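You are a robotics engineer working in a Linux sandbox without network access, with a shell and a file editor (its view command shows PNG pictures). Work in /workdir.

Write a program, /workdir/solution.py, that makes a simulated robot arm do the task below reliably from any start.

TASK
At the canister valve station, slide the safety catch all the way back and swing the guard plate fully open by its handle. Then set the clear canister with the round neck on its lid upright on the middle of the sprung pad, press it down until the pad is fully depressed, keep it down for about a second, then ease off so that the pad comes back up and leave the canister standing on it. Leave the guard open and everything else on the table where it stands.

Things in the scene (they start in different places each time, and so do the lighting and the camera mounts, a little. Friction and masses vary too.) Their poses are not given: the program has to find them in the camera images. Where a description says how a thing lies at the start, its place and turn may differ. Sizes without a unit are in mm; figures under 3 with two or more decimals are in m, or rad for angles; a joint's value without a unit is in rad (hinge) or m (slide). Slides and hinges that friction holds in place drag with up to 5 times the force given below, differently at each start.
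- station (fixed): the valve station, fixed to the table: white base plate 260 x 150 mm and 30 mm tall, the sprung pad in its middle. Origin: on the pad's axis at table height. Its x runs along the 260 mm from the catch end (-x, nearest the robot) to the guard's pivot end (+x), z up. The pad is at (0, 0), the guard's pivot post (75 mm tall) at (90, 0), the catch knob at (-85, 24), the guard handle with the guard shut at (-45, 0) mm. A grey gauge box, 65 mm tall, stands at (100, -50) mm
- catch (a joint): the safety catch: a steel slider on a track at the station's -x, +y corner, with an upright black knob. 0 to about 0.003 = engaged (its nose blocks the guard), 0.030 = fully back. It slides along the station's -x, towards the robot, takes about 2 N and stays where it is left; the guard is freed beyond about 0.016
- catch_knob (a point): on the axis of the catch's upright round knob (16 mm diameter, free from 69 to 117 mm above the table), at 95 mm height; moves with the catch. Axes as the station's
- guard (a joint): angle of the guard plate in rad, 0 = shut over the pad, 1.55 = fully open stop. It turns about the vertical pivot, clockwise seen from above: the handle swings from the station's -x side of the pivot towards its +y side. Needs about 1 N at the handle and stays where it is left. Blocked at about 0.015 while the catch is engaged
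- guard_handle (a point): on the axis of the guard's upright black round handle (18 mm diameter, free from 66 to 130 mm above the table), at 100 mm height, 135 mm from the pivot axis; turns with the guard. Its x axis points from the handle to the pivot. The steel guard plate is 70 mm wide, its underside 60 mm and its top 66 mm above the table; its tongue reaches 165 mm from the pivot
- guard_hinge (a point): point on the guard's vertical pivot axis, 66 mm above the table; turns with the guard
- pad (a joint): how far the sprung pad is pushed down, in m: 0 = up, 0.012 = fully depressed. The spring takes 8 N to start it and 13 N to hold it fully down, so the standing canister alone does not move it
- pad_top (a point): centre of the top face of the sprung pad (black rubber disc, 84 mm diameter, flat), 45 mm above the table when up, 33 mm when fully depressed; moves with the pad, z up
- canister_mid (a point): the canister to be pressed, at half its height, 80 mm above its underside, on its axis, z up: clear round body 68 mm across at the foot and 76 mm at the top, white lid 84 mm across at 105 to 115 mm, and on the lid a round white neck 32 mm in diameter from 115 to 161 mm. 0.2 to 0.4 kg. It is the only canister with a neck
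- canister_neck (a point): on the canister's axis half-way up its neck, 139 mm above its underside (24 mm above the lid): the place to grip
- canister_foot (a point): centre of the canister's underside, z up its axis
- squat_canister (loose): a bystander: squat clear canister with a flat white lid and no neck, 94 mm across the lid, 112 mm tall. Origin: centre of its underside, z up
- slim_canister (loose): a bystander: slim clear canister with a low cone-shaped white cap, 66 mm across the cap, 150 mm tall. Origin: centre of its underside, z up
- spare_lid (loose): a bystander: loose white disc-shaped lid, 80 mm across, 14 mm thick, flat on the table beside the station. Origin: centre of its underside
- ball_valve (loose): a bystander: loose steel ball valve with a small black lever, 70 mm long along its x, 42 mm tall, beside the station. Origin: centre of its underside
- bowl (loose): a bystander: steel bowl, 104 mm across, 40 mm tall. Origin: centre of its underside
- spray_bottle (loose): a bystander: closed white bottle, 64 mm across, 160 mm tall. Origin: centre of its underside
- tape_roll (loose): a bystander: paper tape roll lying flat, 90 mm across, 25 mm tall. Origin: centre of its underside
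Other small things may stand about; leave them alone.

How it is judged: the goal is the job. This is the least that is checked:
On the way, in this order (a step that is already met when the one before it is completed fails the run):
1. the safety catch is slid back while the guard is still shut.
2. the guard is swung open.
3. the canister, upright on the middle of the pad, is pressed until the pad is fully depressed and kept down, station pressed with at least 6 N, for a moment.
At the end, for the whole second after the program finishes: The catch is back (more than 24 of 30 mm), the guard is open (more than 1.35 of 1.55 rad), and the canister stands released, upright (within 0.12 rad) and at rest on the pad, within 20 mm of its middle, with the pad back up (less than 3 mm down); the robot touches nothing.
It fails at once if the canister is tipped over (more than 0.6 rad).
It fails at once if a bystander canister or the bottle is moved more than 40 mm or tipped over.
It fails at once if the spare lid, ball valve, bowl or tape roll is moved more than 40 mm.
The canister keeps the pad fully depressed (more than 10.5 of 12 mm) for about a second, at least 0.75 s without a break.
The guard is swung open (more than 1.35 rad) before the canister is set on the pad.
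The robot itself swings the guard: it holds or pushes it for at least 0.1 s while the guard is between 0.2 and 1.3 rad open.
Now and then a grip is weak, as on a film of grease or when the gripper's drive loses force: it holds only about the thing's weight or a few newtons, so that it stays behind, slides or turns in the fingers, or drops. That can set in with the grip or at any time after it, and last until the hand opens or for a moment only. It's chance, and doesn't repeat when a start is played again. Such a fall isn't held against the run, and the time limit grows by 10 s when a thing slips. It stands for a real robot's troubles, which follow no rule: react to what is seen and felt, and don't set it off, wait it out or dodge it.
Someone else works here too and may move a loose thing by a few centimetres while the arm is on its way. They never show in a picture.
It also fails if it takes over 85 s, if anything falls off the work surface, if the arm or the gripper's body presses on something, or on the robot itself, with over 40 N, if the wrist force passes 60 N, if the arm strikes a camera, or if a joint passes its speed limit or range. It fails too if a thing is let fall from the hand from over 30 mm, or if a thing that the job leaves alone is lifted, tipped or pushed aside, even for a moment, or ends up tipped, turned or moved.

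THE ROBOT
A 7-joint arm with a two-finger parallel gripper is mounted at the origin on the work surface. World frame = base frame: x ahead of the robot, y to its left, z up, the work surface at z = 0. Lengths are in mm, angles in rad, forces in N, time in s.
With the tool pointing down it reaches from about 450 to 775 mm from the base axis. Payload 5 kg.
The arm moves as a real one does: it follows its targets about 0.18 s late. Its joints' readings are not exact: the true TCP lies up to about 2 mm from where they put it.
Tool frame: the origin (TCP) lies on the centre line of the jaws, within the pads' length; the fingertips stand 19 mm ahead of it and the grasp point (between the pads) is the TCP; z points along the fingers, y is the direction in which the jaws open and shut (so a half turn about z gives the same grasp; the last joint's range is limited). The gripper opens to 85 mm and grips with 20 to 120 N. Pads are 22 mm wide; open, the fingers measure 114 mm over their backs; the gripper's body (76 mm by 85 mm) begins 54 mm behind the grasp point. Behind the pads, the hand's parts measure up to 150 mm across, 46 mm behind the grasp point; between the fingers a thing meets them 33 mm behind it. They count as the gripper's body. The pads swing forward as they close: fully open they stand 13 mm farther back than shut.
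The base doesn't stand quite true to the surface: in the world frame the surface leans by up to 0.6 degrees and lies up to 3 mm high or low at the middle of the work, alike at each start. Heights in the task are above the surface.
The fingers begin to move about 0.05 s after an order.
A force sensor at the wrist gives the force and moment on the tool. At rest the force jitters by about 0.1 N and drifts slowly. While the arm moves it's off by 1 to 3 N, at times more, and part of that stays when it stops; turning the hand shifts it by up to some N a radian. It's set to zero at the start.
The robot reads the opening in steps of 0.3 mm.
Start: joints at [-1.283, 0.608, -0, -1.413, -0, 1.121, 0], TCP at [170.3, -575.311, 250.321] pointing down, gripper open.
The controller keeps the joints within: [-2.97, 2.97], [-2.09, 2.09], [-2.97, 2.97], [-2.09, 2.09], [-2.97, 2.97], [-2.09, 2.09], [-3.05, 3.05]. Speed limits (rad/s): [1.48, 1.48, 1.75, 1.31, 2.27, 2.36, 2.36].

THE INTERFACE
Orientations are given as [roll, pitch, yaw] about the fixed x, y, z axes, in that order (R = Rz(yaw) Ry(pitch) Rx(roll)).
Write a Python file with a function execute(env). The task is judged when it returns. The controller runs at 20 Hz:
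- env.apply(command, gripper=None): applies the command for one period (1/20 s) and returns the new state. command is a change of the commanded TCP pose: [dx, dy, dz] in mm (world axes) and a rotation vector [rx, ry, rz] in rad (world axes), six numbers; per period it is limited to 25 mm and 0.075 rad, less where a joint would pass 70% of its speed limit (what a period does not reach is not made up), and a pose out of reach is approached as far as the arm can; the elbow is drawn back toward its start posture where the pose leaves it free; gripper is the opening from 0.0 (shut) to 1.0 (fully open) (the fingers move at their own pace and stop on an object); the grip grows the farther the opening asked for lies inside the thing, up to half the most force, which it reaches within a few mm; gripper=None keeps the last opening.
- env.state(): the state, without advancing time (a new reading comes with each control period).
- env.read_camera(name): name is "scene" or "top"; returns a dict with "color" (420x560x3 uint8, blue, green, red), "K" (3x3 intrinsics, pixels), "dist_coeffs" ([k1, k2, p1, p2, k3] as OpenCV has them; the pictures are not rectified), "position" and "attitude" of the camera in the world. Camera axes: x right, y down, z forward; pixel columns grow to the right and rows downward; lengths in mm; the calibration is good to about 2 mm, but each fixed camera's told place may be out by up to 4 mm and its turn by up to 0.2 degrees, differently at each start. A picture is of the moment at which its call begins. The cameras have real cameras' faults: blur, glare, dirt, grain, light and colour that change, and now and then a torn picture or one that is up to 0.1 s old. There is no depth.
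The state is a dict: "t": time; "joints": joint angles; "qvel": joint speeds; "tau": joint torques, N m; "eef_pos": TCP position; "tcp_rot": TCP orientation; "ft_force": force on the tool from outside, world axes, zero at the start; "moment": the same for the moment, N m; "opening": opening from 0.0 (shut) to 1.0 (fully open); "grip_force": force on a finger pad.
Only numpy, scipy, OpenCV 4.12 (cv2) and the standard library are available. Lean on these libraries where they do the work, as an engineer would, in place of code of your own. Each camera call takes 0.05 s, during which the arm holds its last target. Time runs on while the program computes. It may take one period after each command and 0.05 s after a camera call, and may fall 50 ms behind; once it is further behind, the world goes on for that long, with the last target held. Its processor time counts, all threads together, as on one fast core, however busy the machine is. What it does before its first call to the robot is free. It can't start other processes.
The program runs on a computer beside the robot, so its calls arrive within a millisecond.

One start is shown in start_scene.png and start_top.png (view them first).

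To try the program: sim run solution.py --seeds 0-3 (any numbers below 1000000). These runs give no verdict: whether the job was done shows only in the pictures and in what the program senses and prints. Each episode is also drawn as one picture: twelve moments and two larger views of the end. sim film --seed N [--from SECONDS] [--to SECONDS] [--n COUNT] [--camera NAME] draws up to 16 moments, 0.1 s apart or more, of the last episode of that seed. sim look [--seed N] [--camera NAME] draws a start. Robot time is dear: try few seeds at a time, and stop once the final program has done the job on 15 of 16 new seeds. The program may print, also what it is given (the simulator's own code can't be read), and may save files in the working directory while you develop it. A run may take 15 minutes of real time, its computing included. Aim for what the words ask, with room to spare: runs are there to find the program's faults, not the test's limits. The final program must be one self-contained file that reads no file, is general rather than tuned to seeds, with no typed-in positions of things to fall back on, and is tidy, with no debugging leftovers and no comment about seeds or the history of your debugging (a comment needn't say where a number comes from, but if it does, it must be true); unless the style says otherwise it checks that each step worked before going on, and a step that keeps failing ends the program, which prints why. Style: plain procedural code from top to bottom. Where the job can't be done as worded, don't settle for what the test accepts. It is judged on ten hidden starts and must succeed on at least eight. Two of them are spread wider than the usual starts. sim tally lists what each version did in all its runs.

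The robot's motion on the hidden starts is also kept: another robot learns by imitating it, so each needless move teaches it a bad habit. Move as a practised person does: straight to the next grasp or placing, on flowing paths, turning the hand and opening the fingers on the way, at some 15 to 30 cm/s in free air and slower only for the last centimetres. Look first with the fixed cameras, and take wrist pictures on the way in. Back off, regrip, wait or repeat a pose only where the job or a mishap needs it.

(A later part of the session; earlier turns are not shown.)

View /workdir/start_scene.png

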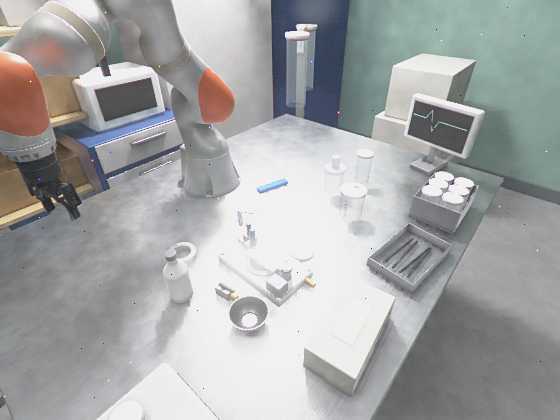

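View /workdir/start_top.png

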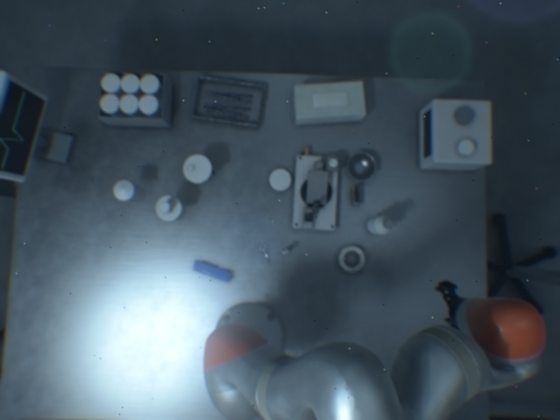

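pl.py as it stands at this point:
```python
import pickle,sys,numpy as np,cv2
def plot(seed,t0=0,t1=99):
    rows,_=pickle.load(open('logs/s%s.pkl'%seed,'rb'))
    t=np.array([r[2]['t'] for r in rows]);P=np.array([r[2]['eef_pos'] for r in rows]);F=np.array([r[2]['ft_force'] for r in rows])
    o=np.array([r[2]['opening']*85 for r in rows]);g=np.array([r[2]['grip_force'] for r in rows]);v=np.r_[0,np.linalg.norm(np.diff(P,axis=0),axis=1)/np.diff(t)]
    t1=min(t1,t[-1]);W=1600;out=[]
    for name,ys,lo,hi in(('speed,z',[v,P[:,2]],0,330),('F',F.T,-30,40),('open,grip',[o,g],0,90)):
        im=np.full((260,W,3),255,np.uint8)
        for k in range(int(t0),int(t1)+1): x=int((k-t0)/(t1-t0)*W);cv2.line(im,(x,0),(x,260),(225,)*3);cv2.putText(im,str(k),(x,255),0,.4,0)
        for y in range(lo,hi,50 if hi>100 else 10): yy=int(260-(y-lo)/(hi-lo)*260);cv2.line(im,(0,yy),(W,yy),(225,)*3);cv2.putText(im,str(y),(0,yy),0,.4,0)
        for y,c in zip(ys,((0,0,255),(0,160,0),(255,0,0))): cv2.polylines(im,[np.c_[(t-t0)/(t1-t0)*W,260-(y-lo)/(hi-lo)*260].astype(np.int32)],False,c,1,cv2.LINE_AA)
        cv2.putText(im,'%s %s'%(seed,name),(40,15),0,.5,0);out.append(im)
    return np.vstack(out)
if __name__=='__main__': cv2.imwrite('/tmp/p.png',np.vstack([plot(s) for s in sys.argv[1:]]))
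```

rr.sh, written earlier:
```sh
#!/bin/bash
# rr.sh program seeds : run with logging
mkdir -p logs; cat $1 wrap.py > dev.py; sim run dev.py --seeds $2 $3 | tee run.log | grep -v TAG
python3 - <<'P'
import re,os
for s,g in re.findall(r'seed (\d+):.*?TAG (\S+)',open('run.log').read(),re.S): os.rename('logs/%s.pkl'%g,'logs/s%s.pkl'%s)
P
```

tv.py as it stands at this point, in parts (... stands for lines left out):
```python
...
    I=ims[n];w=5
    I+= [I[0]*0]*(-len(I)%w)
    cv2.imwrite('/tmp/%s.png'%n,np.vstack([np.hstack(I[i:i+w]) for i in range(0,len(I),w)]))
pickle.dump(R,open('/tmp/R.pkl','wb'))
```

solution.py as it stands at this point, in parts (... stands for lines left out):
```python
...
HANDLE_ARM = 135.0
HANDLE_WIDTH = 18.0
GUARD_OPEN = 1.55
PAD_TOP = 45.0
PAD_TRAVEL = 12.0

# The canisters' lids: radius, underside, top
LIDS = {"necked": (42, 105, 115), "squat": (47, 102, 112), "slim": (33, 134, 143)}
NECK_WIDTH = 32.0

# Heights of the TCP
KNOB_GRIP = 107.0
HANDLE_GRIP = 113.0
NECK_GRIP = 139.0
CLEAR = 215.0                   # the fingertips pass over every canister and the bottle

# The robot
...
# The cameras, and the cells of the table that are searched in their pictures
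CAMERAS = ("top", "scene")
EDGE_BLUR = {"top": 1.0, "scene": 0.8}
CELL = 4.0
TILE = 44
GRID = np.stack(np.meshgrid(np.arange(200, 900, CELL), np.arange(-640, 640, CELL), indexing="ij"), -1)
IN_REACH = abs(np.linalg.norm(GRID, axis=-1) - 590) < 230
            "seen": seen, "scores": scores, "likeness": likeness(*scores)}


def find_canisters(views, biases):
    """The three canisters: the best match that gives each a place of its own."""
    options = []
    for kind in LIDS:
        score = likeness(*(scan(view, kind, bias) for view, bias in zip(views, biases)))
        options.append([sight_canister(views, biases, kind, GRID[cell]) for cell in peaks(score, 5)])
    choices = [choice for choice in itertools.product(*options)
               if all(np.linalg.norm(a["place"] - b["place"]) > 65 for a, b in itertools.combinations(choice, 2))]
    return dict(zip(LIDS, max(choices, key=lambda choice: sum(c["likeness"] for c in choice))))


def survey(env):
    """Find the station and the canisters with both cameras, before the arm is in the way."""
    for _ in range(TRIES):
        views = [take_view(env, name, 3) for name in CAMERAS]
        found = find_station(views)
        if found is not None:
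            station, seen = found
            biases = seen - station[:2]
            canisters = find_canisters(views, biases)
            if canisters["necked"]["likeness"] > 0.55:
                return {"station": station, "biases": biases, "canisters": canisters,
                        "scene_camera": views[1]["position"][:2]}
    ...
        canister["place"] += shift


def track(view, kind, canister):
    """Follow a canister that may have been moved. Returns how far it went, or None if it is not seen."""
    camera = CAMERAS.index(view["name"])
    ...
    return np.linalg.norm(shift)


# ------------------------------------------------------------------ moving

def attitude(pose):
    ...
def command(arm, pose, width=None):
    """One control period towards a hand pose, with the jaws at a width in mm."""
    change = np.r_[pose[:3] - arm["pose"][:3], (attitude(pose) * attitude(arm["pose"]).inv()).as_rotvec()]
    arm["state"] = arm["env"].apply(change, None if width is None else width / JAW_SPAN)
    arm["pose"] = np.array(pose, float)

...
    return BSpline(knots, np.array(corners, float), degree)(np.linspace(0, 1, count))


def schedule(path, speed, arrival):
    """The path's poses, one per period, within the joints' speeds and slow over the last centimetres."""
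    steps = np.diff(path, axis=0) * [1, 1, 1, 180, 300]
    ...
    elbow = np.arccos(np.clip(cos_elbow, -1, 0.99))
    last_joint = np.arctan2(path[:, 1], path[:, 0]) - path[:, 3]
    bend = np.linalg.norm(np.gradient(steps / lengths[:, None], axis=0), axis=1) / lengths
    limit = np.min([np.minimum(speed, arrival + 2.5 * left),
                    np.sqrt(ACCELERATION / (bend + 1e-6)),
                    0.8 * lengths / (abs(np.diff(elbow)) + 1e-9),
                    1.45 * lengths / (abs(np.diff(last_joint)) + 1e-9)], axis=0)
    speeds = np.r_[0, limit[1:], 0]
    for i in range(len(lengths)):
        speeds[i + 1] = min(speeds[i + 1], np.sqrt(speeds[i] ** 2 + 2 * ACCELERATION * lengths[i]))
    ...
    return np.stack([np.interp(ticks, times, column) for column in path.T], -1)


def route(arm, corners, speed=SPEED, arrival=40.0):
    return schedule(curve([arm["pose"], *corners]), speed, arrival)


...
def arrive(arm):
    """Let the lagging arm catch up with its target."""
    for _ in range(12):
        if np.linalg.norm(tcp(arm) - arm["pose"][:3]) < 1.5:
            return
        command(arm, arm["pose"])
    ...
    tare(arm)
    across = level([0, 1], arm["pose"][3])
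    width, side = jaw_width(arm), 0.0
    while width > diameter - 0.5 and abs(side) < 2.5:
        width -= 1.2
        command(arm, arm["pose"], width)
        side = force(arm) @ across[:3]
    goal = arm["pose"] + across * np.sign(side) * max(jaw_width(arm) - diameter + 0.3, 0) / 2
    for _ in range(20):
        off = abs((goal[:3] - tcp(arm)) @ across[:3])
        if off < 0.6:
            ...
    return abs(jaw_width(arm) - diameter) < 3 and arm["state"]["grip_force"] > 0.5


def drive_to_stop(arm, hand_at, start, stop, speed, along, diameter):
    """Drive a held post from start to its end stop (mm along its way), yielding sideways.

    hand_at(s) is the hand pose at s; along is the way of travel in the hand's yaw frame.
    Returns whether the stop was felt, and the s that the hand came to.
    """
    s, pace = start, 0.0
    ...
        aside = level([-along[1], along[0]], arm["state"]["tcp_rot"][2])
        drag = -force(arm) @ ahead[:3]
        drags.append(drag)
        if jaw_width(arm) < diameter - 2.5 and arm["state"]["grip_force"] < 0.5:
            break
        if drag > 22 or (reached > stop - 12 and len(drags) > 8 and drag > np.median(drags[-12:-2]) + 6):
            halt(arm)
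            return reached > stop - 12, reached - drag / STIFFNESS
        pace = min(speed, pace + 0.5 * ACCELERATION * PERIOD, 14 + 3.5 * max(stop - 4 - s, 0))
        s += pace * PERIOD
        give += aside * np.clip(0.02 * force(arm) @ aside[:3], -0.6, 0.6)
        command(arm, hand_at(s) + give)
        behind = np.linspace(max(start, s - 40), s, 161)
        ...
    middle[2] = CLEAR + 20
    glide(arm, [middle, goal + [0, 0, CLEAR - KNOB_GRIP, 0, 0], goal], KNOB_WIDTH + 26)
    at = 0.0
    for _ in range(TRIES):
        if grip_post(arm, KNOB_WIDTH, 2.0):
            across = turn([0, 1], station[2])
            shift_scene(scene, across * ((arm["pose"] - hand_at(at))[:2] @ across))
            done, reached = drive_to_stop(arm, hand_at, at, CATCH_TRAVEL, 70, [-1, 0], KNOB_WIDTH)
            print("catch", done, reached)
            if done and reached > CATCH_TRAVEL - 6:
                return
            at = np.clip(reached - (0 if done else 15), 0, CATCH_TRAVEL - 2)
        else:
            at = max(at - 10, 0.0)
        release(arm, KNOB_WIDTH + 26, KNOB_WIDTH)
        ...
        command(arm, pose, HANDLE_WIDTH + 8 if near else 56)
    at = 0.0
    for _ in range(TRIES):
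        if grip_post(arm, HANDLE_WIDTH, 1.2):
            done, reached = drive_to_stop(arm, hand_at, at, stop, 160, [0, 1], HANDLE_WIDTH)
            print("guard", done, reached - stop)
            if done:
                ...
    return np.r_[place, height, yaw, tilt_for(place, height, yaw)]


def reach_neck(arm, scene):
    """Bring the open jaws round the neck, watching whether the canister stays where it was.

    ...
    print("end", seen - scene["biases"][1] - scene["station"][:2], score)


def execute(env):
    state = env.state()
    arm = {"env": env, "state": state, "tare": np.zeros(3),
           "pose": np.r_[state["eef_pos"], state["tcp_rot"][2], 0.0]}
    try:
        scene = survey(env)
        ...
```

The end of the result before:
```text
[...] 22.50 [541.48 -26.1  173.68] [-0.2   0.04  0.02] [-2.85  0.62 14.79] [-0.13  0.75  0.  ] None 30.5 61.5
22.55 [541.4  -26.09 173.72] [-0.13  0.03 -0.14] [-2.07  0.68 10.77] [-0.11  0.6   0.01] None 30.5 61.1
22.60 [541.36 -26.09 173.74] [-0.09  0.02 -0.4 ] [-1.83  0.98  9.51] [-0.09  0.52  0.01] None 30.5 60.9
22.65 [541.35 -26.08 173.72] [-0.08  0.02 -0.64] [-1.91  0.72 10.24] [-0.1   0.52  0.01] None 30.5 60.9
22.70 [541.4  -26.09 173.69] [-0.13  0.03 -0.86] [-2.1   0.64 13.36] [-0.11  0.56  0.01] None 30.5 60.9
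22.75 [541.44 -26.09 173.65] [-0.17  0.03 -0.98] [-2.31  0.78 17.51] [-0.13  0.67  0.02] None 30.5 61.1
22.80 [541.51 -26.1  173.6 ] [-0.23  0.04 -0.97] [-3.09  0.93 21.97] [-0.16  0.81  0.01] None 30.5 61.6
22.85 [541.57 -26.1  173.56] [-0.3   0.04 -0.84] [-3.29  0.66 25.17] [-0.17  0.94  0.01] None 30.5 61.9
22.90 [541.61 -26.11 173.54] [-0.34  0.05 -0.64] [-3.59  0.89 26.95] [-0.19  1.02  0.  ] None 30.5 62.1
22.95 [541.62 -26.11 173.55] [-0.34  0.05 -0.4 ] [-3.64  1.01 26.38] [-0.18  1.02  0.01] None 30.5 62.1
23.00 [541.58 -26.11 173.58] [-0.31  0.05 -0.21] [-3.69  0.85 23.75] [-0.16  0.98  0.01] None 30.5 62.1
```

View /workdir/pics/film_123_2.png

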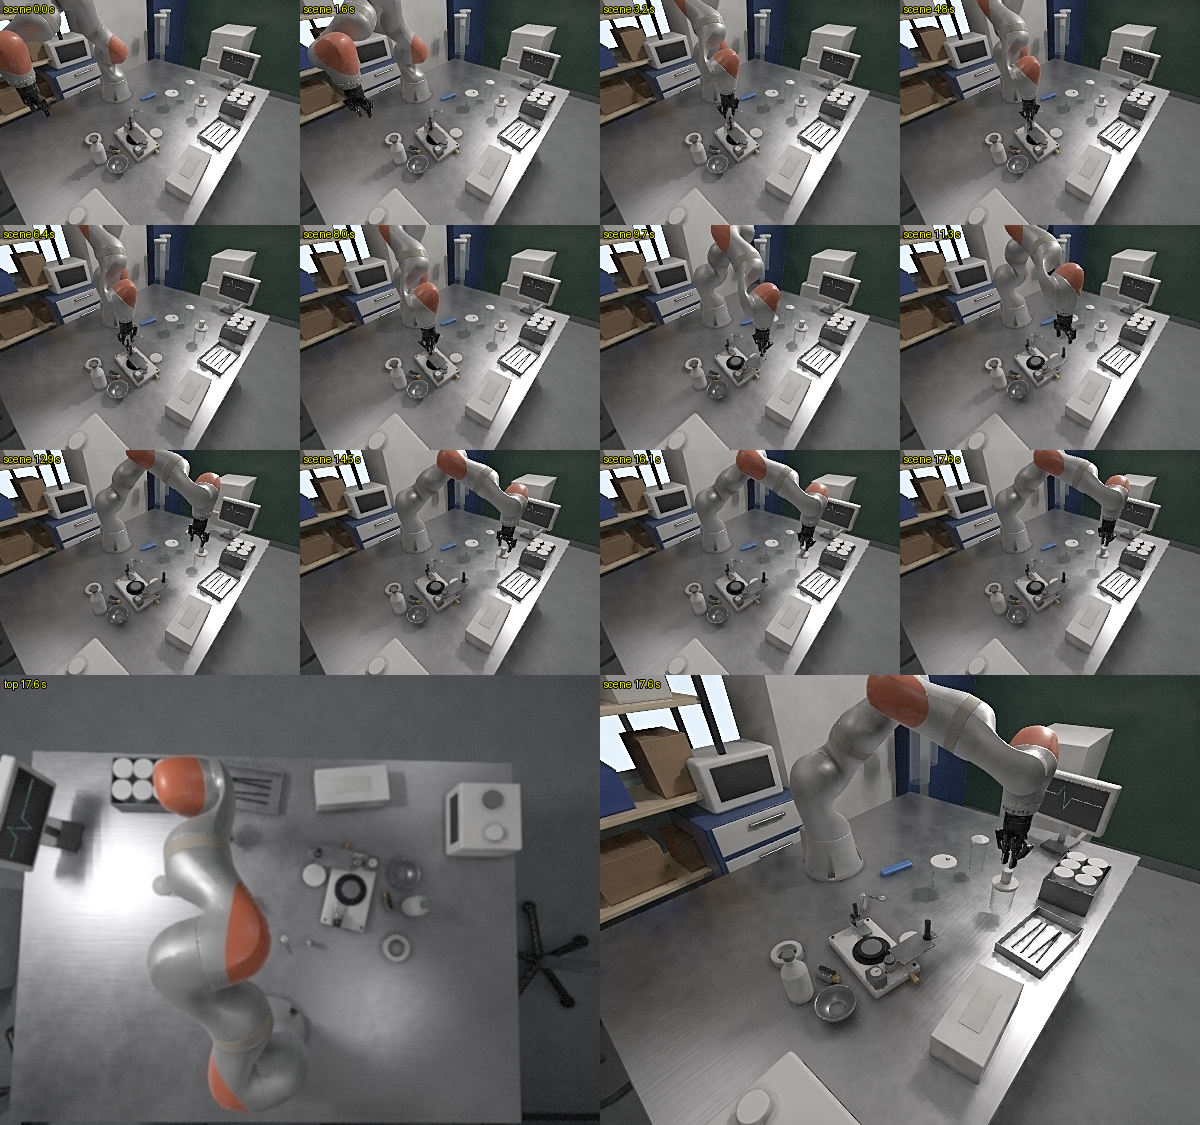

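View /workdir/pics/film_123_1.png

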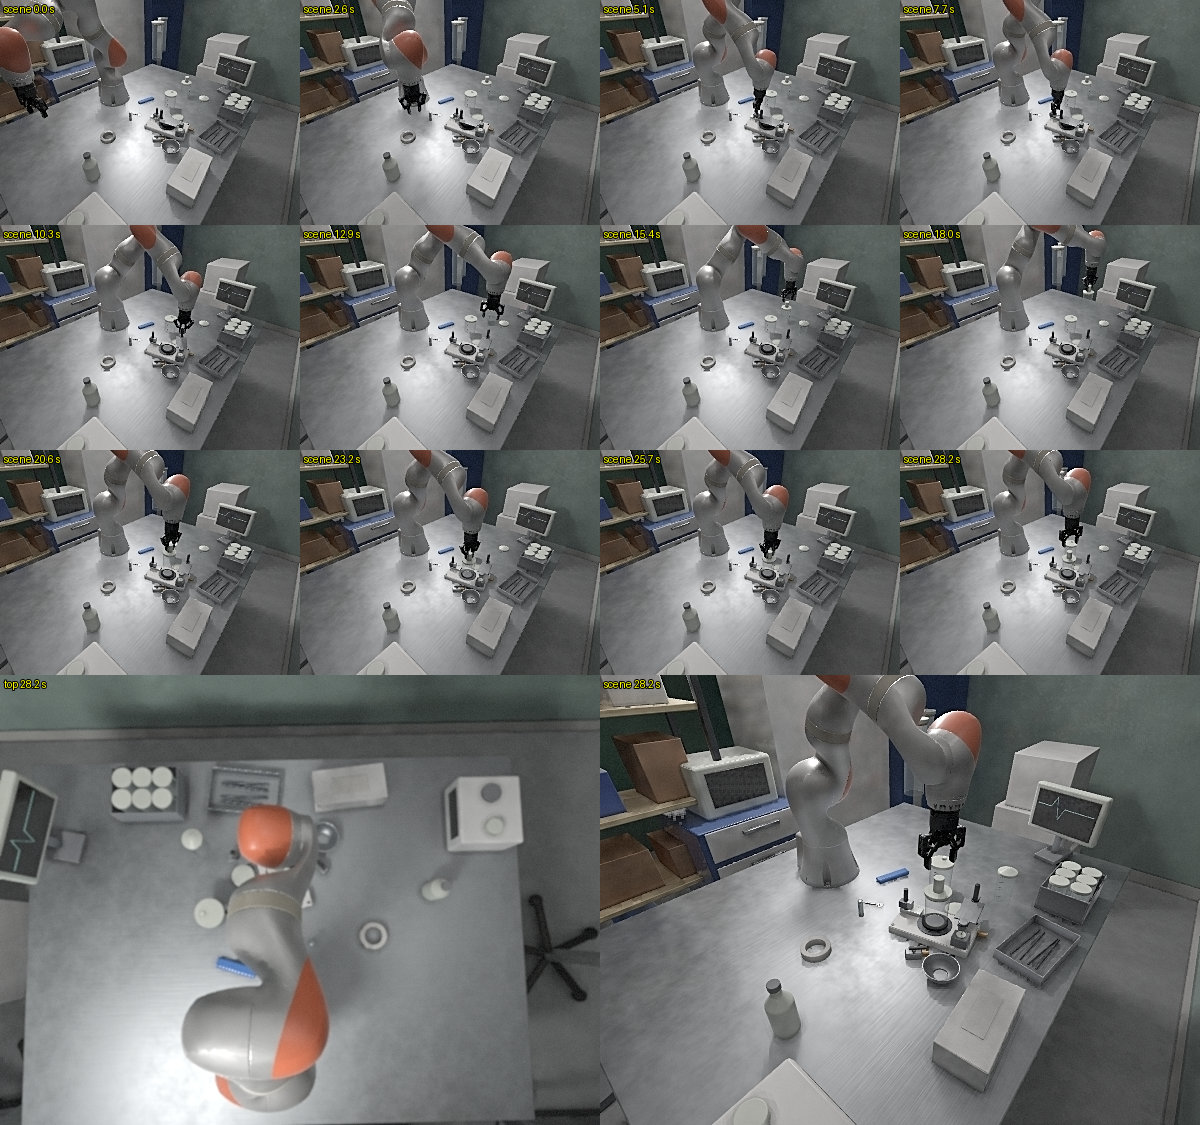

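```bash
cd /workdir; python3 - <<'E'
s=open('solution.py').read()
def rep(a,b):
    global s
    assert s.count(a)==1,a
    s=s.replace(a,b)
a=s.index('def track(');b=s.index('# ------------------------------------------------------------------ moving')
s=s[:a]+'''def shift_seen(view, kind, canister):
    """How far a canister stands from where the scene camera last saw it; None if it is not seen."""
    seen, score = fit_canister(view, kind, canister["seen"][1], 66, canister["foot"])
    return seen - canister["seen"][1] if score > max(0.45, 0.65 * canister["scores"][1]) else None


def track(env, canister):
    """Follow the necked canister, believing a move only from two pictures. Returns whether it was seen."""
    shift = shift_seen(take_view(env, "scene"), "necked", canister)
    if shift is None or np.linalg.norm(shift) < MOVED:
        return shift is not None
    again = shift_seen(take_view(env, "scene"), "necked", canister)
    if again is None or np.linalg.norm(again - shift) > 5:
        return False
    canister["place"] += (shift + again) / 2
    canister["seen"] += (shift + again) / 2
    return True


def find_again(env, scene):
    """Search the table and the station for the necked canister, standing upright."""
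    views = [take_view(env, name, 3) for name in CAMERAS]
    biases, canisters = scene["biases"], scene["canisters"]
    options = [option for option in candidates(views, biases, "necked")
               if all(np.linalg.norm(option["place"] - canisters[kind]["place"]) > 65 for kind in BYSTANDERS)]
    for foot, reach in ((PAD_TOP, 42), (PLATE_TOP, 120)):
        seen, _ = fit_canister(views[1], "necked", scene["station"][:2] + biases[1], reach, foot)
        option = sight_canister(views, biases, "necked", seen - biases[1], foot)
        x, y = turn(option["place"] - scene["station"][:2], -scene["station"][2])
        if abs(x) < 130 and abs(y) < 75 and (np.hypot(x, y) < 50) == (foot == PAD_TOP):
            options.append(option)
    best = max(options, key=lambda option: option["likeness"], default=None)
    if best is None or best["likeness"] < SURE:
        raise StepFailed("the canister is not seen standing upright")
    canisters["necked"] = best


'''+s[b:]
rep('''def find_canisters(views, biases):
    """The three canisters: the best match that gives each a place of its own."""
    options = []
    for kind in LIDS:
        score = likeness(*(scan(view, kind, bias) for view, bias in zip(views, biases)))
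        options.append([sight_canister(views, biases, kind, GRID[cell]) for cell in peaks(score, 5)])
    choices = [choice for choice in itertools.product(*options)
''','''def candidates(views, biases, kind):
    """The places on the table that look most like this kind of canister."""
    score = likeness(*(scan(view, kind, bias) for view, bias in zip(views, biases)))
    return [sight_canister(views, biases, kind, GRID[cell]) for cell in peaks(score, 5)]


def find_canisters(views, biases):
    """The three canisters: the best match that gives each a place of its own."""
    choices = [choice for choice in itertools.product(*(candidates(views, biases, kind) for kind in LIDS))
''')
rep('["likeness"] > 0.55:','["likeness"] > SURE:')
rep('PAD_TOP = 45.0','PLATE_TOP = 30.0\nPAD_TOP = 45.0')
rep('NECK_WIDTH = 32.0\n','BYSTANDERS = {"squat": 120, "slim": 150}        # overall heights\nNECK_WIDTH = 32.0\n')
rep('CELL = 4.0\n','SURE = 0.58                     # likeness from which a canister counts as seen\nMOVED = 7.0                     # a smaller shift between pictures is noise\nCELL = 4.0\n')
rep('CLEAR = 215.0 ','CLEAR = 220.0 ')
rep('''    arm["state"] = arm["env"].apply''','''    arm["before"] = tcp(arm)
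    arm["state"] = arm["env"].apply''')
rep('''def schedule(path, speed, arrival):''','''def arch(start, goal, height):
    """Corners of a way that rises from start, crosses at this height and comes straight down on goal."""
    share = min(0.4, 80 / (np.linalg.norm((goal - start)[:2]) + 1e-6))
    corners = start + np.outer([0, share, 1 - share, 1], goal - start)
    corners[:, 2] = height
    return [*corners[1 if start[2] > height - 10 else 0:], goal]


def schedule(path, speed, entry):''')
rep("np.minimum(speed, arrival + 2.5 * left)","np.minimum(speed, 40 + 2.5 * left)")
rep("speeds = np.r_[0, limit[1:], 0]","speeds = np.r_[min(entry, speed), limit[1:], 0]")
rep('''def route(arm, corners, speed=SPEED, arrival=40.0):
    return schedule(curve([arm["pose"], *corners]), speed, arrival)''','''def route(arm, corners, speed=SPEED):
    """Poses along the rounded corners, going on from the hand's target at its present speed."""
    entry = np.linalg.norm(tcp(arm) - arm["before"]) / PERIOD
    return list(schedule(curve([arm["pose"], *corners]), speed, entry))''')
rep('arm["pose"][:3]) < 1.5:','arm["pose"][:3]) < 2:')
rep("width -= 1.2","width -= 1.4")
rep('def drive_to_stop(arm, hand_at, start, stop, speed, along, diameter):','def drive_to_stop(arm, hand_at, along, start, stop, doubt, speed):')
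rep('''the way of travel in the hand's yaw frame.
    Returns''','''the way of travel in the hand's yaw frame; the stop may
    come as much as doubt early. Returns''')
rep('''        if jaw_width(arm) < diameter - 2.5 and arm["state"]["grip_force"] < 0.5:
            break
        if drag > 22 or (reached > stop - 12 and len(drags) > 8 and drag > np.median(drags[-12:-2]) + 6):
            halt(arm)
            return reached > stop - 12, reached - drag / STIFFNESS
        pace = min(speed, pace + 0.5 * ACCELERATION * PERIOD, 14 + 3.5 * max(stop - 4 - s, 0))''','''        if arm["state"]["grip_force"] < 0.3 and reached > start + 5:
            break
        near = reached > stop - doubt - 8
        if drag > 20 or (near and len(drags) > 8 and drag > max(np.median(drags[-12:-2]) + 6, 8)):
            halt(arm)
            return near, reached - drag / STIFFNESS
        pace = min(speed, pace + 0.5 * ACCELERATION * PERIOD, 15 + 4 * max(stop - doubt - s, 0))''')
rep("0.02 * force(arm)","0.025 * force(arm)")
rep('''    at = 0.0
    for _ in range(TRIES):
        if grip_post(arm, KNOB_WIDTH''','''    at, doubt = 0.0, 3.0
    for _ in range(TRIES):
        if grip_post(arm, KNOB_WIDTH''')
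rep('''drive_to_stop(arm, hand_at, at, CATCH_TRAVEL, 70, [-1, 0], KNOB_WIDTH)''','''drive_to_stop(arm, hand_at, [-1, 0], at, CATCH_TRAVEL, doubt, 70)''')
rep('''            if done and reached > CATCH_TRAVEL - 6:
                return
            at = np.clip(reached - (0 if done else 15), 0, CATCH_TRAVEL - 2)
''','''            if done:
                return
            at, doubt = np.clip(reached - 16, 0, CATCH_TRAVEL), 9.0     # a knob that slid out is just past the pads
''')
rep("grip_post(arm, HANDLE_WIDTH, 1.2)","grip_post(arm, HANDLE_WIDTH, 0.6)")
rep("drive_to_stop(arm, hand_at, at, stop, 160, [0, 1], HANDLE_WIDTH)","drive_to_stop(arm, hand_at, [0, 1], at, stop, 6.0, 160)")
rep("while width > diameter - 0.5 and","while width > diameter + 0.5 and")
rep('''    goal = arm["pose"] + across * np.sign(side) * max(jaw_width(arm) - diameter + 0.3, 0) / 2
''','''    off = max(jaw_width(arm) - diameter + 0.3, 0) / 2 if abs(side) >= 2.5 else 0.0
    goal = arm["pose"] + across * np.sign(side) * off
''')
a=s.index('def reach_neck');b=s.index('def execute')
s=s[:a]+'''def reach_neck(arm, scene, must_see):
    """Bring the open jaws round the neck, watching whether someone moves the canister.

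    With must_see, the hand only goes down on a canister that was seen from close by.
    Returns whether the hand got there.
    """
    canister = scene["canisters"]["necked"]
    goal = neck_grasp(arm, scene)
    poses = route(arm, arch(arm["pose"], goal, CLEAR + canister["foot"]))
    tare(arm)
    seen, waited, width = not must_see, 0, None
    for tick in itertools.count():
        above = tcp(arm)[2] - goal[2]
        apart = np.linalg.norm(tcp(arm)[:2] - goal[:2])
        held_up = not seen and poses[0][2] < min(goal[2] + 55, arm["pose"][2])
        if held_up or (apart < 150 and above > 35 and tick % 3 == 0):
            seen = (track(arm["env"], canister) and apart < 70) or seen
            print(np.round(tcp(arm) - goal[:3]), seen, canister["place"].round())
        if np.linalg.norm(canister["place"] - goal[:2]) > 1:
            goal = np.r_[canister["place"], goal[2:]]
            if above < 50:
                halt(arm)
            poses = route(arm, [np.r_[goal[:2], goal[2] + 70, goal[3:]], goal] if above > 50
                          else arch(arm["pose"], goal, goal[2] + 70))
        waited += held_up
        if waited > 8 or np.linalg.norm(force(arm)) > 15:
            halt(arm)
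            return False
        if above > 40:
            width = OPEN_WIDTH
        command(arm, arm["pose"] if held_up and not seen else poses.pop(0), width)
        if not poses:
            arrive(arm)
            return True


def holds_neck(arm):
    return NECK_SQUEEZE + 1.2 < jaw_width(arm) < NECK_WIDTH + 4 and arm["state"]["grip_force"] > 0.3


def grip_neck(arm):
    """Close on the neck. Returns whether it is held."""
    for width in np.arange(jaw_width(arm) - 5, NECK_SQUEEZE, -5.0):
        command(arm, arm["pose"], width)
    for _ in range(3):
        command(arm, arm["pose"], NECK_SQUEEZE)
    return holds_neck(arm)


def obstacles(env, scene):
    """Places, radii and heights of what stands in a carried canister's way."""
    station, canisters = scene["station"], scene["canisters"]
    fixed = [(KNOB - [CATCH_TRAVEL, 0], 20, 117), (on_guard(HANDLE_ARM, GUARD_OPEN), 9, 130),
             (on_guard(155, GUARD_OPEN), 12, 66), (on_guard(125, GUARD_OPEN) - [27, 0], 10, 66),
             (KNOB + [5, 0], 20, 55), ([100, -50], 30, 65)]
    fixed += [(on_guard(distance, GUARD_OPEN), 35, 75) for distance in (0, 35, 70, 100)]
    things = [(to_world(station, place), radius, top) for place, radius, top in fixed]
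    view = take_view(env, "scene")
    for kind, top in BYSTANDERS.items():
        canister, radius = canisters[kind], LIDS[kind][0]
        things.append((canister["place"], radius if canister["likeness"] > SURE else np.inf, top))
        shift = shift_seen(view, kind, canister)
        if shift is not None:
            things.append((canister["place"] + shift, radius, top))
    return tuple(map(np.array, zip(*things)))


def gaps(points, things):
    """Room between a canister at each point and each thing."""
    places, radii, _ = things
    return np.linalg.norm(points[..., None, :] - places, axis=-1) - np.minimum(radii, 1e4) - LIDS["necked"][0]


def carrying_path(start, station, things):
    """Corners of a short way to just above the pad. It keeps low, so that a slip does no harm."""
    pad = station[:2]
    if np.linalg.norm(pad - start[:2]) < 45:
        return arch(start, np.r_[pad, PAD_TOP + NECK_GRIP + 12, start[3:]], PAD_TOP + NECK_GRIP + 25)
    vias = [start[:2] + turn([distance, 0], angle)
            for distance in (40, 100, 160, 220) for angle in np.arange(0, 2 * np.pi, 0.25)]
    gates = to_world(station, [[-15, 100], [-45, 120], [-15, 170], [-70, 170]])
    ways = np.array([[start[:2], via, gate, pad] for via in vias for gate in gates])
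    lines = curve(ways.swapaxes(0, 1), 41)
    room = gaps(lines, things)
    tight = room.min(0) < np.where(np.isinf(things[1]), 0, np.clip(np.minimum(room[0], room[-1]) - 3, 5, 25))
    feet = np.maximum(PAD_TOP, (tight * things[2]).max(-1)) + 25
    radii = np.linalg.norm(lines, axis=-1)
    strain = np.maximum(np.minimum(420, radii[0]) - radii.min(0), radii.max(0) - np.maximum(740, radii[0]))
    lengths = np.linalg.norm(np.diff(lines, axis=0), axis=-1).sum(0)
    best = (lengths + 3 * feet + 20 * strain.clip(0)).argmin()
    line = lines[:, best]
    print("carry", feet[best], lengths[best].round(), np.linalg.norm(pad - start[:2]).round())
    along = np.r_[0, np.cumsum(np.linalg.norm(np.diff(line, axis=0), axis=1))]
    spots = np.linspace(0, along[-1], int(along[-1] / 55) + 2)
    corners = [[*(np.interp(spot, along, c) for c in line.T), feet[best] + NECK_GRIP, *start[3:]] for spot in spots]
    return [*corners, [*pad, PAD_TOP + NECK_GRIP + 12, *start[3:]]]


def set_down(arm, canister):
    """Stand a slipping canister on the table under the hand. Returns whether it is still between the jaws."""
    halt(arm)
    goal = np.r_[arm["pose"][:2], NECK_GRIP, arm["pose"][3:]]
    canister.update(place=goal[:2].copy(), seen=canister["seen"] + goal[:2] - canister["place"], foot=0.0)
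    width = NECK_SQUEEZE
    for pose in route(arm, [goal], 100):
        if tcp(arm)[2] < NECK_GRIP + 30:
            width = NECK_WIDTH - 0.3        # loosely, so that the neck slides back up once the foot is down
        elif not holds_neck(arm):
            return False
        command(arm, pose, width)
        if force(arm)[2] > 15:
            return False
    arrive(arm)
    return True


def carry(arm, scene):
    """Carry the canister to just above the pad. Returns "there", "set down" or "lost"."""
    station, canister = scene["station"], scene["canisters"]["necked"]
    things = obstacles(arm["env"], scene)
    slipping = False
    for pose in route(arm, carrying_path(arm["pose"], station, things), 200):
        command(arm, pose)
        place = tcp(arm)[:2]
        to_pad = np.linalg.norm(place - station[:2])
        if not holds_neck(arm) or np.linalg.norm(force(arm)[:2]) > 15:
            return "lost"
        if to_pad < 15 and force(arm)[2] > 4:
            halt(arm)
            break
        slipping = slipping or arm["state"]["grip_force"] < FIRM_GRIP
        at_start = np.linalg.norm(place - canister["place"]) < 10 and canister["foot"] == 0
        free_below = to_pad > 220 and gaps(place, things)[np.isfinite(things[1])].min() > 10
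        if slipping and (at_start or free_below):
            return "set down" if set_down(arm, canister) else "lost"
    return "there"


def press(arm):
    """Lower the canister onto the pad, hold the pad down for a second and let it come up again.

    Returns whether that was done. The pad's spring takes 13 N at most, so more means it is on its stop.
    """
    down = np.array([0, 0, -1.0, 0, 0])
    while force(arm)[2] < 4:
        if tcp(arm)[2] < PAD_TOP + NECK_GRIP - 15 or not holds_neck(arm):
            return False
        command(arm, arm["pose"] + down * 32 * PERIOD)
    touch = arm["before"][2]
    held = 0.0
    for _ in range(140):
        push = force(arm)[2]
        if push < 14:
            step = np.clip(arm["pose"][2] - (touch - PAD_TRAVEL + 1), 0.2, 1.5)
        elif held == 0:
            step = arm["pose"][2] - tcp(arm)[2] + 0.4
        else:
            step = np.clip(0.004 * (20 - push), -0.2, 0.1)
        command(arm, arm["pose"] + down * step)
        held = held + PERIOD if push >= 14 else 0.0
        if held > 0.95:
            break
    bottom = tcp(arm)[2]
    print("press", touch, bottom)
    if held <= 0.95 or touch - bottom < PAD_TRAVEL - 2:
        return False
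    glide(arm, [np.r_[arm["pose"][:2], bottom + PAD_TRAVEL, arm["pose"][3:]]], speed=35)
    arrive(arm)
    return True


def look_again(arm, scene):
    """Take the hand out of both cameras' way and find the canister anew."""
    halt(arm)
    release(arm, OPEN_WIDTH, NECK_WIDTH)
    aside = np.r_[turn(arm["pose"][:2], 0.4), max(arm["pose"][2], CLEAR + PAD_TOP), arm["pose"][3] + 0.4, arm["pose"][4]]
    glide(arm, [np.r_[arm["pose"][:2], aside[2], arm["pose"][3:]], aside])
    arrive(arm)
    find_again(arm["env"], scene)
    print("again", scene["canisters"]["necked"])


def leave_canister(arm, scene):
    """Let go and withdraw. Returns whether the canister is seen standing on the middle of the pad."""
    release(arm, OPEN_WIDTH, NECK_WIDTH)
    glide(arm, [arm["pose"] + [0, 0, 70, 0, 0]])
    arrive(arm)
    middle = scene["station"][:2] + scene["biases"][1]
    seen, score = fit_canister(take_view(arm["env"], "scene", 3), "necked", middle, 18, PAD_TOP)
    print("end", seen - middle, score)
    return score > 0.35 and np.linalg.norm(seen - middle) < 13


def place_canister(arm, scene):
    release(arm, HANDLE_WIDTH + 26, HANDLE_WIDTH)
    outcome = None
    for attempt in range(TRIES + 1):
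        at_neck = outcome == "set down" or reach_neck(arm, scene, must_see=attempt == 0)
        tare(arm)
        outcome = carry(arm, scene) if at_neck and grip_neck(arm) else "missed"
        print(outcome)
        if outcome == "set down":
            release(arm, NECK_WIDTH + 20, NECK_WIDTH)
            continue
        pressed = outcome == "there" and press(arm)
        if pressed and leave_canister(arm, scene):
            return
        look_again(arm, scene)
        canister = scene["canisters"]["necked"]
        if pressed and canister["foot"] == PAD_TOP and np.linalg.norm(canister["place"] - scene["station"][:2]) < 13:
            return
    raise StepFailed("the canister could not be pressed and left on the pad")


'''+s[b:]
rep('''"tare": np.zeros(3),
           "pose"''','''"tare": np.zeros(3), "before": np.array(state["eef_pos"]),
           "pose"''')
rep('''TRIES = 4
''','''OPEN_WIDTH = 76.0               # of the jaws, round the neck
NECK_SQUEEZE = 27.0             # asking for this width gives the full grip on the neck
FIRM_GRIP = 40.0                # N; below it the neck is slipping
TRIES = 4
''')
open('solution.py','w').write(s)
E
./rr.sh solution.py 2-5 --film; python3 pl.py 2 3
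python3 - <<'E'
import pickle,numpy as np
from solution import *
R=pickle.load(open('/tmp/R.pkl','rb'))
for k in LIDS: print(k,np.sort([min(np.linalg.norm(to_world(st,on_guard(135,a))-C[k][1]) for a in np.arange(0,1.6,.1)) for st,f,C in R.values()])[:8].round())
E
```

View /tmp/p.png

```text
seed 2: ran (23.06 s, 0.51 s of it while the program computed)
  peaks (forces smoothed over 0.04 s; joint_speed as a share of its limit): {'wrist_N': 20.42, 'joint_speed': 0.53}; upsets: ['canister was moved 19 mm at 12.3 s']
  printed:
     0.81 [ 4.8457e+02 -2.6052e+02 -2.0000e-01] {'necked': (array([652., 184.]), np.float64(1.24)), 'squat': (array([436., 163.]), np.float64(2.43)), 'slim': (array([478., 338.]), np.float64(1.72))}
     5.91 catch True 27.912997234665827
     9.81 guard True -4.623118234014555
     9.81 [ 4.7993e+02 -2.6017e+02 -2.0000e-01]
    11.66 [ -20. -128.   81.] False [648. 185.]
    11.86 [-13. -85.  81.] False [648. 185.]
    12.06 [ -8. -50.  81.] True [648. 185.]
    12.26 [ -4. -27.  76.] True [648. 185.]
    12.51 [ -2. -11.  59.] True [665. 176.]
    12.71 [-16.   4.  42.] True [665. 176.]
    12.91 [-9.  3. 46.] True [665. 176.]
    13.11 [-3.  1. 39.] True [665. 176.]
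    14.31 carry 80.0 486.0 474.0
    17.76 there
    19.91 press 185.40105775797429 173.343305631685
    21.76 end [-5.33333333  1.66666667] 0.7686655521392822
seed 3: ran (76.58 s, 1.18 s of it while the program computed)
  peaks (forces smoothed over 0.04 s; joint_speed as a share of its limit): {'wrist_N': 21.13, 'joint_speed': 0.54}; upsets: ['canister was moved 25 mm at 12.3 s']
  printed:
     0.76 [ 5.1750e+02 -1.8372e+02  4.0000e-02] {'necked': (array([555., 361.]), np.float64(1.03)), 'squat': (array([412., 172.]), np.float64(2.67)), 'slim': (array([605., 209.]), np.float64(1.39))}
     6.26 catch True 29.50513287161419
    10.51 guard True 0.6442732667279927
    10.51 [ 5.1808e+02 -1.8231e+02  4.0000e-02]
    12.71 [  16. -144.   81.] False [542. 386.]
    12.91 [  25. -127.   80.] False [542. 386.]
    13.11 [ 19. -94.  76.] False [542. 386.]
    13.26 [ 14. -69.  70.] True [542. 386.]
    13.36 [ 11. -53.  65.] True [542. 386.]
    13.56 [  6. -31.  53.] True [542. 386.]
    13.76 [  3. -14.  38.] True [542. 386.]
    14.96 carry 145.0 575.0 569.0
    16.91 set down
    17.41 carry 145.0 575.0 568.0
    22.11 there
    29.61 press 187.15300351076039 174.29976271832095
    32.12 again {'place': array([ 522.47909974, -182.02050758]), 'foot': 45.0, 'seen': array([[ 522.33333333, -183.66666667],
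           [ 521.        , -182.66666667]]), 'scores': array([0.76618618, 0.81914157]), 'likeness': np.float64(1.3628048930980559)}
    32.77 [ 18. 145.  81.] True [ 522. -182.]
    32.97 [ 13. 103.  81.] True [ 522. -182.]
    33.17 [ 8. 65. 81.] True [ 522. -182.]
    33.37 [ 5. 36. 80.] True [ 522. -182.]
    33.62 [ 2. 17. 68.] True [ 518. -176.]
    33.87 [ 4. -0. 51.] True [ 523. -182.]
    34.07 [-2.  5. 53.] True [ 523. -182.]
    34.27 [-1.  3. 54.] True [ 523. -182.]
    34.52 [-0.  1. 41.] True [ 518. -176.]
    34.77 [ 5. -4. 41.] True [ 518. -176.]
    35.02 [ 5. -4. 62.] True [ 523. -182.]
    35.22 [-1.  2. 69.] True [ 523. -182.]
    35.42 [-0.  1. 60.] True [ 523. -182.]
    35.67 [ 0.  0. 41.] True [ 523. -182.]
    37.72 there
    45.27 press 185.55598064348754 172.1138972939081
    47.77 again {'place': array([ 518.55728237, -181.7803125 ]), 'foot': 45.0, 'seen': array([[ 518.66666667, -183.33333333],
           [ 516.66666667, -182.33333333]]), 'scores': array([0.75678015, 0.85329109]), 'likeness': np.float64(1.4032020186948528)}
    48.42 [ 21. 145.  81.] True [ 519. -182.]
    48.62 [ 15. 103.  81.] True [ 519. -182.]
    48.82 [ 9. 65. 81.] True [ 519. -182.]
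    49.02 [ 5. 36. 80.] True [ 519. -182.]
    49.22 [ 3. 17. 68.] True [ 519. -182.]
    49.42 [ 1.  6. 47.] True [ 519. -182.]
    51.42 there
    58.97 press 185.55264717404626 172.26086145383033
    61.46 again {'place': array([ 517.76880045, -181.80444543]), 'foot': 45.0, 'seen': array([[ 517.66666667, -183.33333333],
           [ 516.33333333, -182.66666667]]), 'scores': array([0.73165882, 0.88801271]), 'likeness': np.float64(1.4323715152682772)}
    62.11 [ 21. 145.  81.] True [ 518. -182.]
    62.31 [ 15. 103.  81.] True [ 518. -182.]
    62.51 [10. 65. 81.] True [ 518. -182.]
    62.71 [ 6. 36. 80.] True [ 518. -182.]
    62.91 [ 3. 17. 68.] True [ 518. -182.]
    63.11 [ 1.  6. 47.] True [ 518. -182.]
    65.11 there
    72.66 press 185.5526802515356 172.12748491123756
    75.20 again {'place': array([ 517.64152955, -182.51758028]), 'foot': 45.0, 'seen': array([[ 517.66666667, -184.        ],
           [ 516.        , -183.33333333]]), 'scores': array([0.75776112, 0.86939132]), 'likeness': np.float64(1.4261151297108925)}
    75.20 Stopped: the canister could not be pressed and left on the pad
seed 4: ran (22.35 s, 0.45 s of it while the program computed)
  peaks (forces smoothed over 0.04 s; joint_speed as a share of its limit): {'wrist_N': 19.03, 'joint_speed': 0.52}
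  printed:
     0.75 [ 5.4373e+02 -1.6340e+02 -2.1000e-01] {'necked': (array([579., 156.]), np.float64(1.73)), 'squat': (array([510., 324.]), np.float64(2.81)), 'slim': (array([468., 200.]), np.float64(2.79))}
     6.20 catch True 28.063139498464164
    10.80 guard True 5.784935787052518
    10.80 [ 5.4938e+02 -1.6461e+02 -2.1000e-01]
    12.20 [  43. -111.   81.] False [584. 155.]
    12.40 [ 27. -71.  81.] False [584. 155.]
    12.60 [ 16. -40.  80.] True [584. 155.]
    12.80 [  8. -20.  73.] True [584. 155.]
    13.00 [ 3. -8. 53.] True [584. 155.]
    14.30 carry 80.0 325.0 322.0
    16.95 there
    19.20 press 185.4155516228591 172.93943693729256
    21.05 end [-3.33333333  3.        ] 0.8992682695388794
seed 5: ran (23.51 s, 0.46 s of it while the program computed)
  peaks (forces smoothed over 0.04 s; joint_speed as a share of its limit): {'wrist_N': 21.26, 'joint_speed': 0.52}
  printed:
     0.76 [ 5.7175e+02 -1.3719e+02 -1.1000e-01] {'necked': (array([383., 231.]), np.float64(0.94)), 'squat': (array([640., 192.]), np.float64(2.06)), 'slim': (array([520., 379.]), np.float64(1.85))}
     6.41 catch True 29.724922668397664
    10.76 guard True 2.0981471912812424
    10.76 [ 5.7383e+02 -1.3741e+02 -1.1000e-01]
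    12.76 [ 99. -82.  81.] False [385. 231.]
    12.96 [ 66. -55.  81.] False [385. 231.]
    13.16 [ 39. -32.  81.] True [385. 231.]
    13.36 [ 21. -17.  76.] True [385. 231.]
    13.56 [ 9. -7. 59.] True [385. 231.]
    13.76 [ 3. -2. 38.] True [385. 231.]
    14.96 carry 80.0 416.0 414.0
    18.06 there
    20.36 press 185.43554486512426 172.949119816741
    22.21 end [-0.33333333  3.33333333] 0.7477309703826904
seed 2 drawn, picture: /workdir/pics/film_127_2.png
seed 3 drawn, picture: /workdir/pics/film_127_3.png
seed 4 drawn, picture: /workdir/pics/film_127_4.png
seed 5 drawn, picture: /workdir/pics/film_127_5.png
4 run
necked [ 65.  72. 105. 118. 122. 131. 142. 145.]
squat [ 98. 111. 115. 117. 117. 118. 119. 125.]
slim [ 18.  84.  91.  91. 116. 117. 120. 124.]
```

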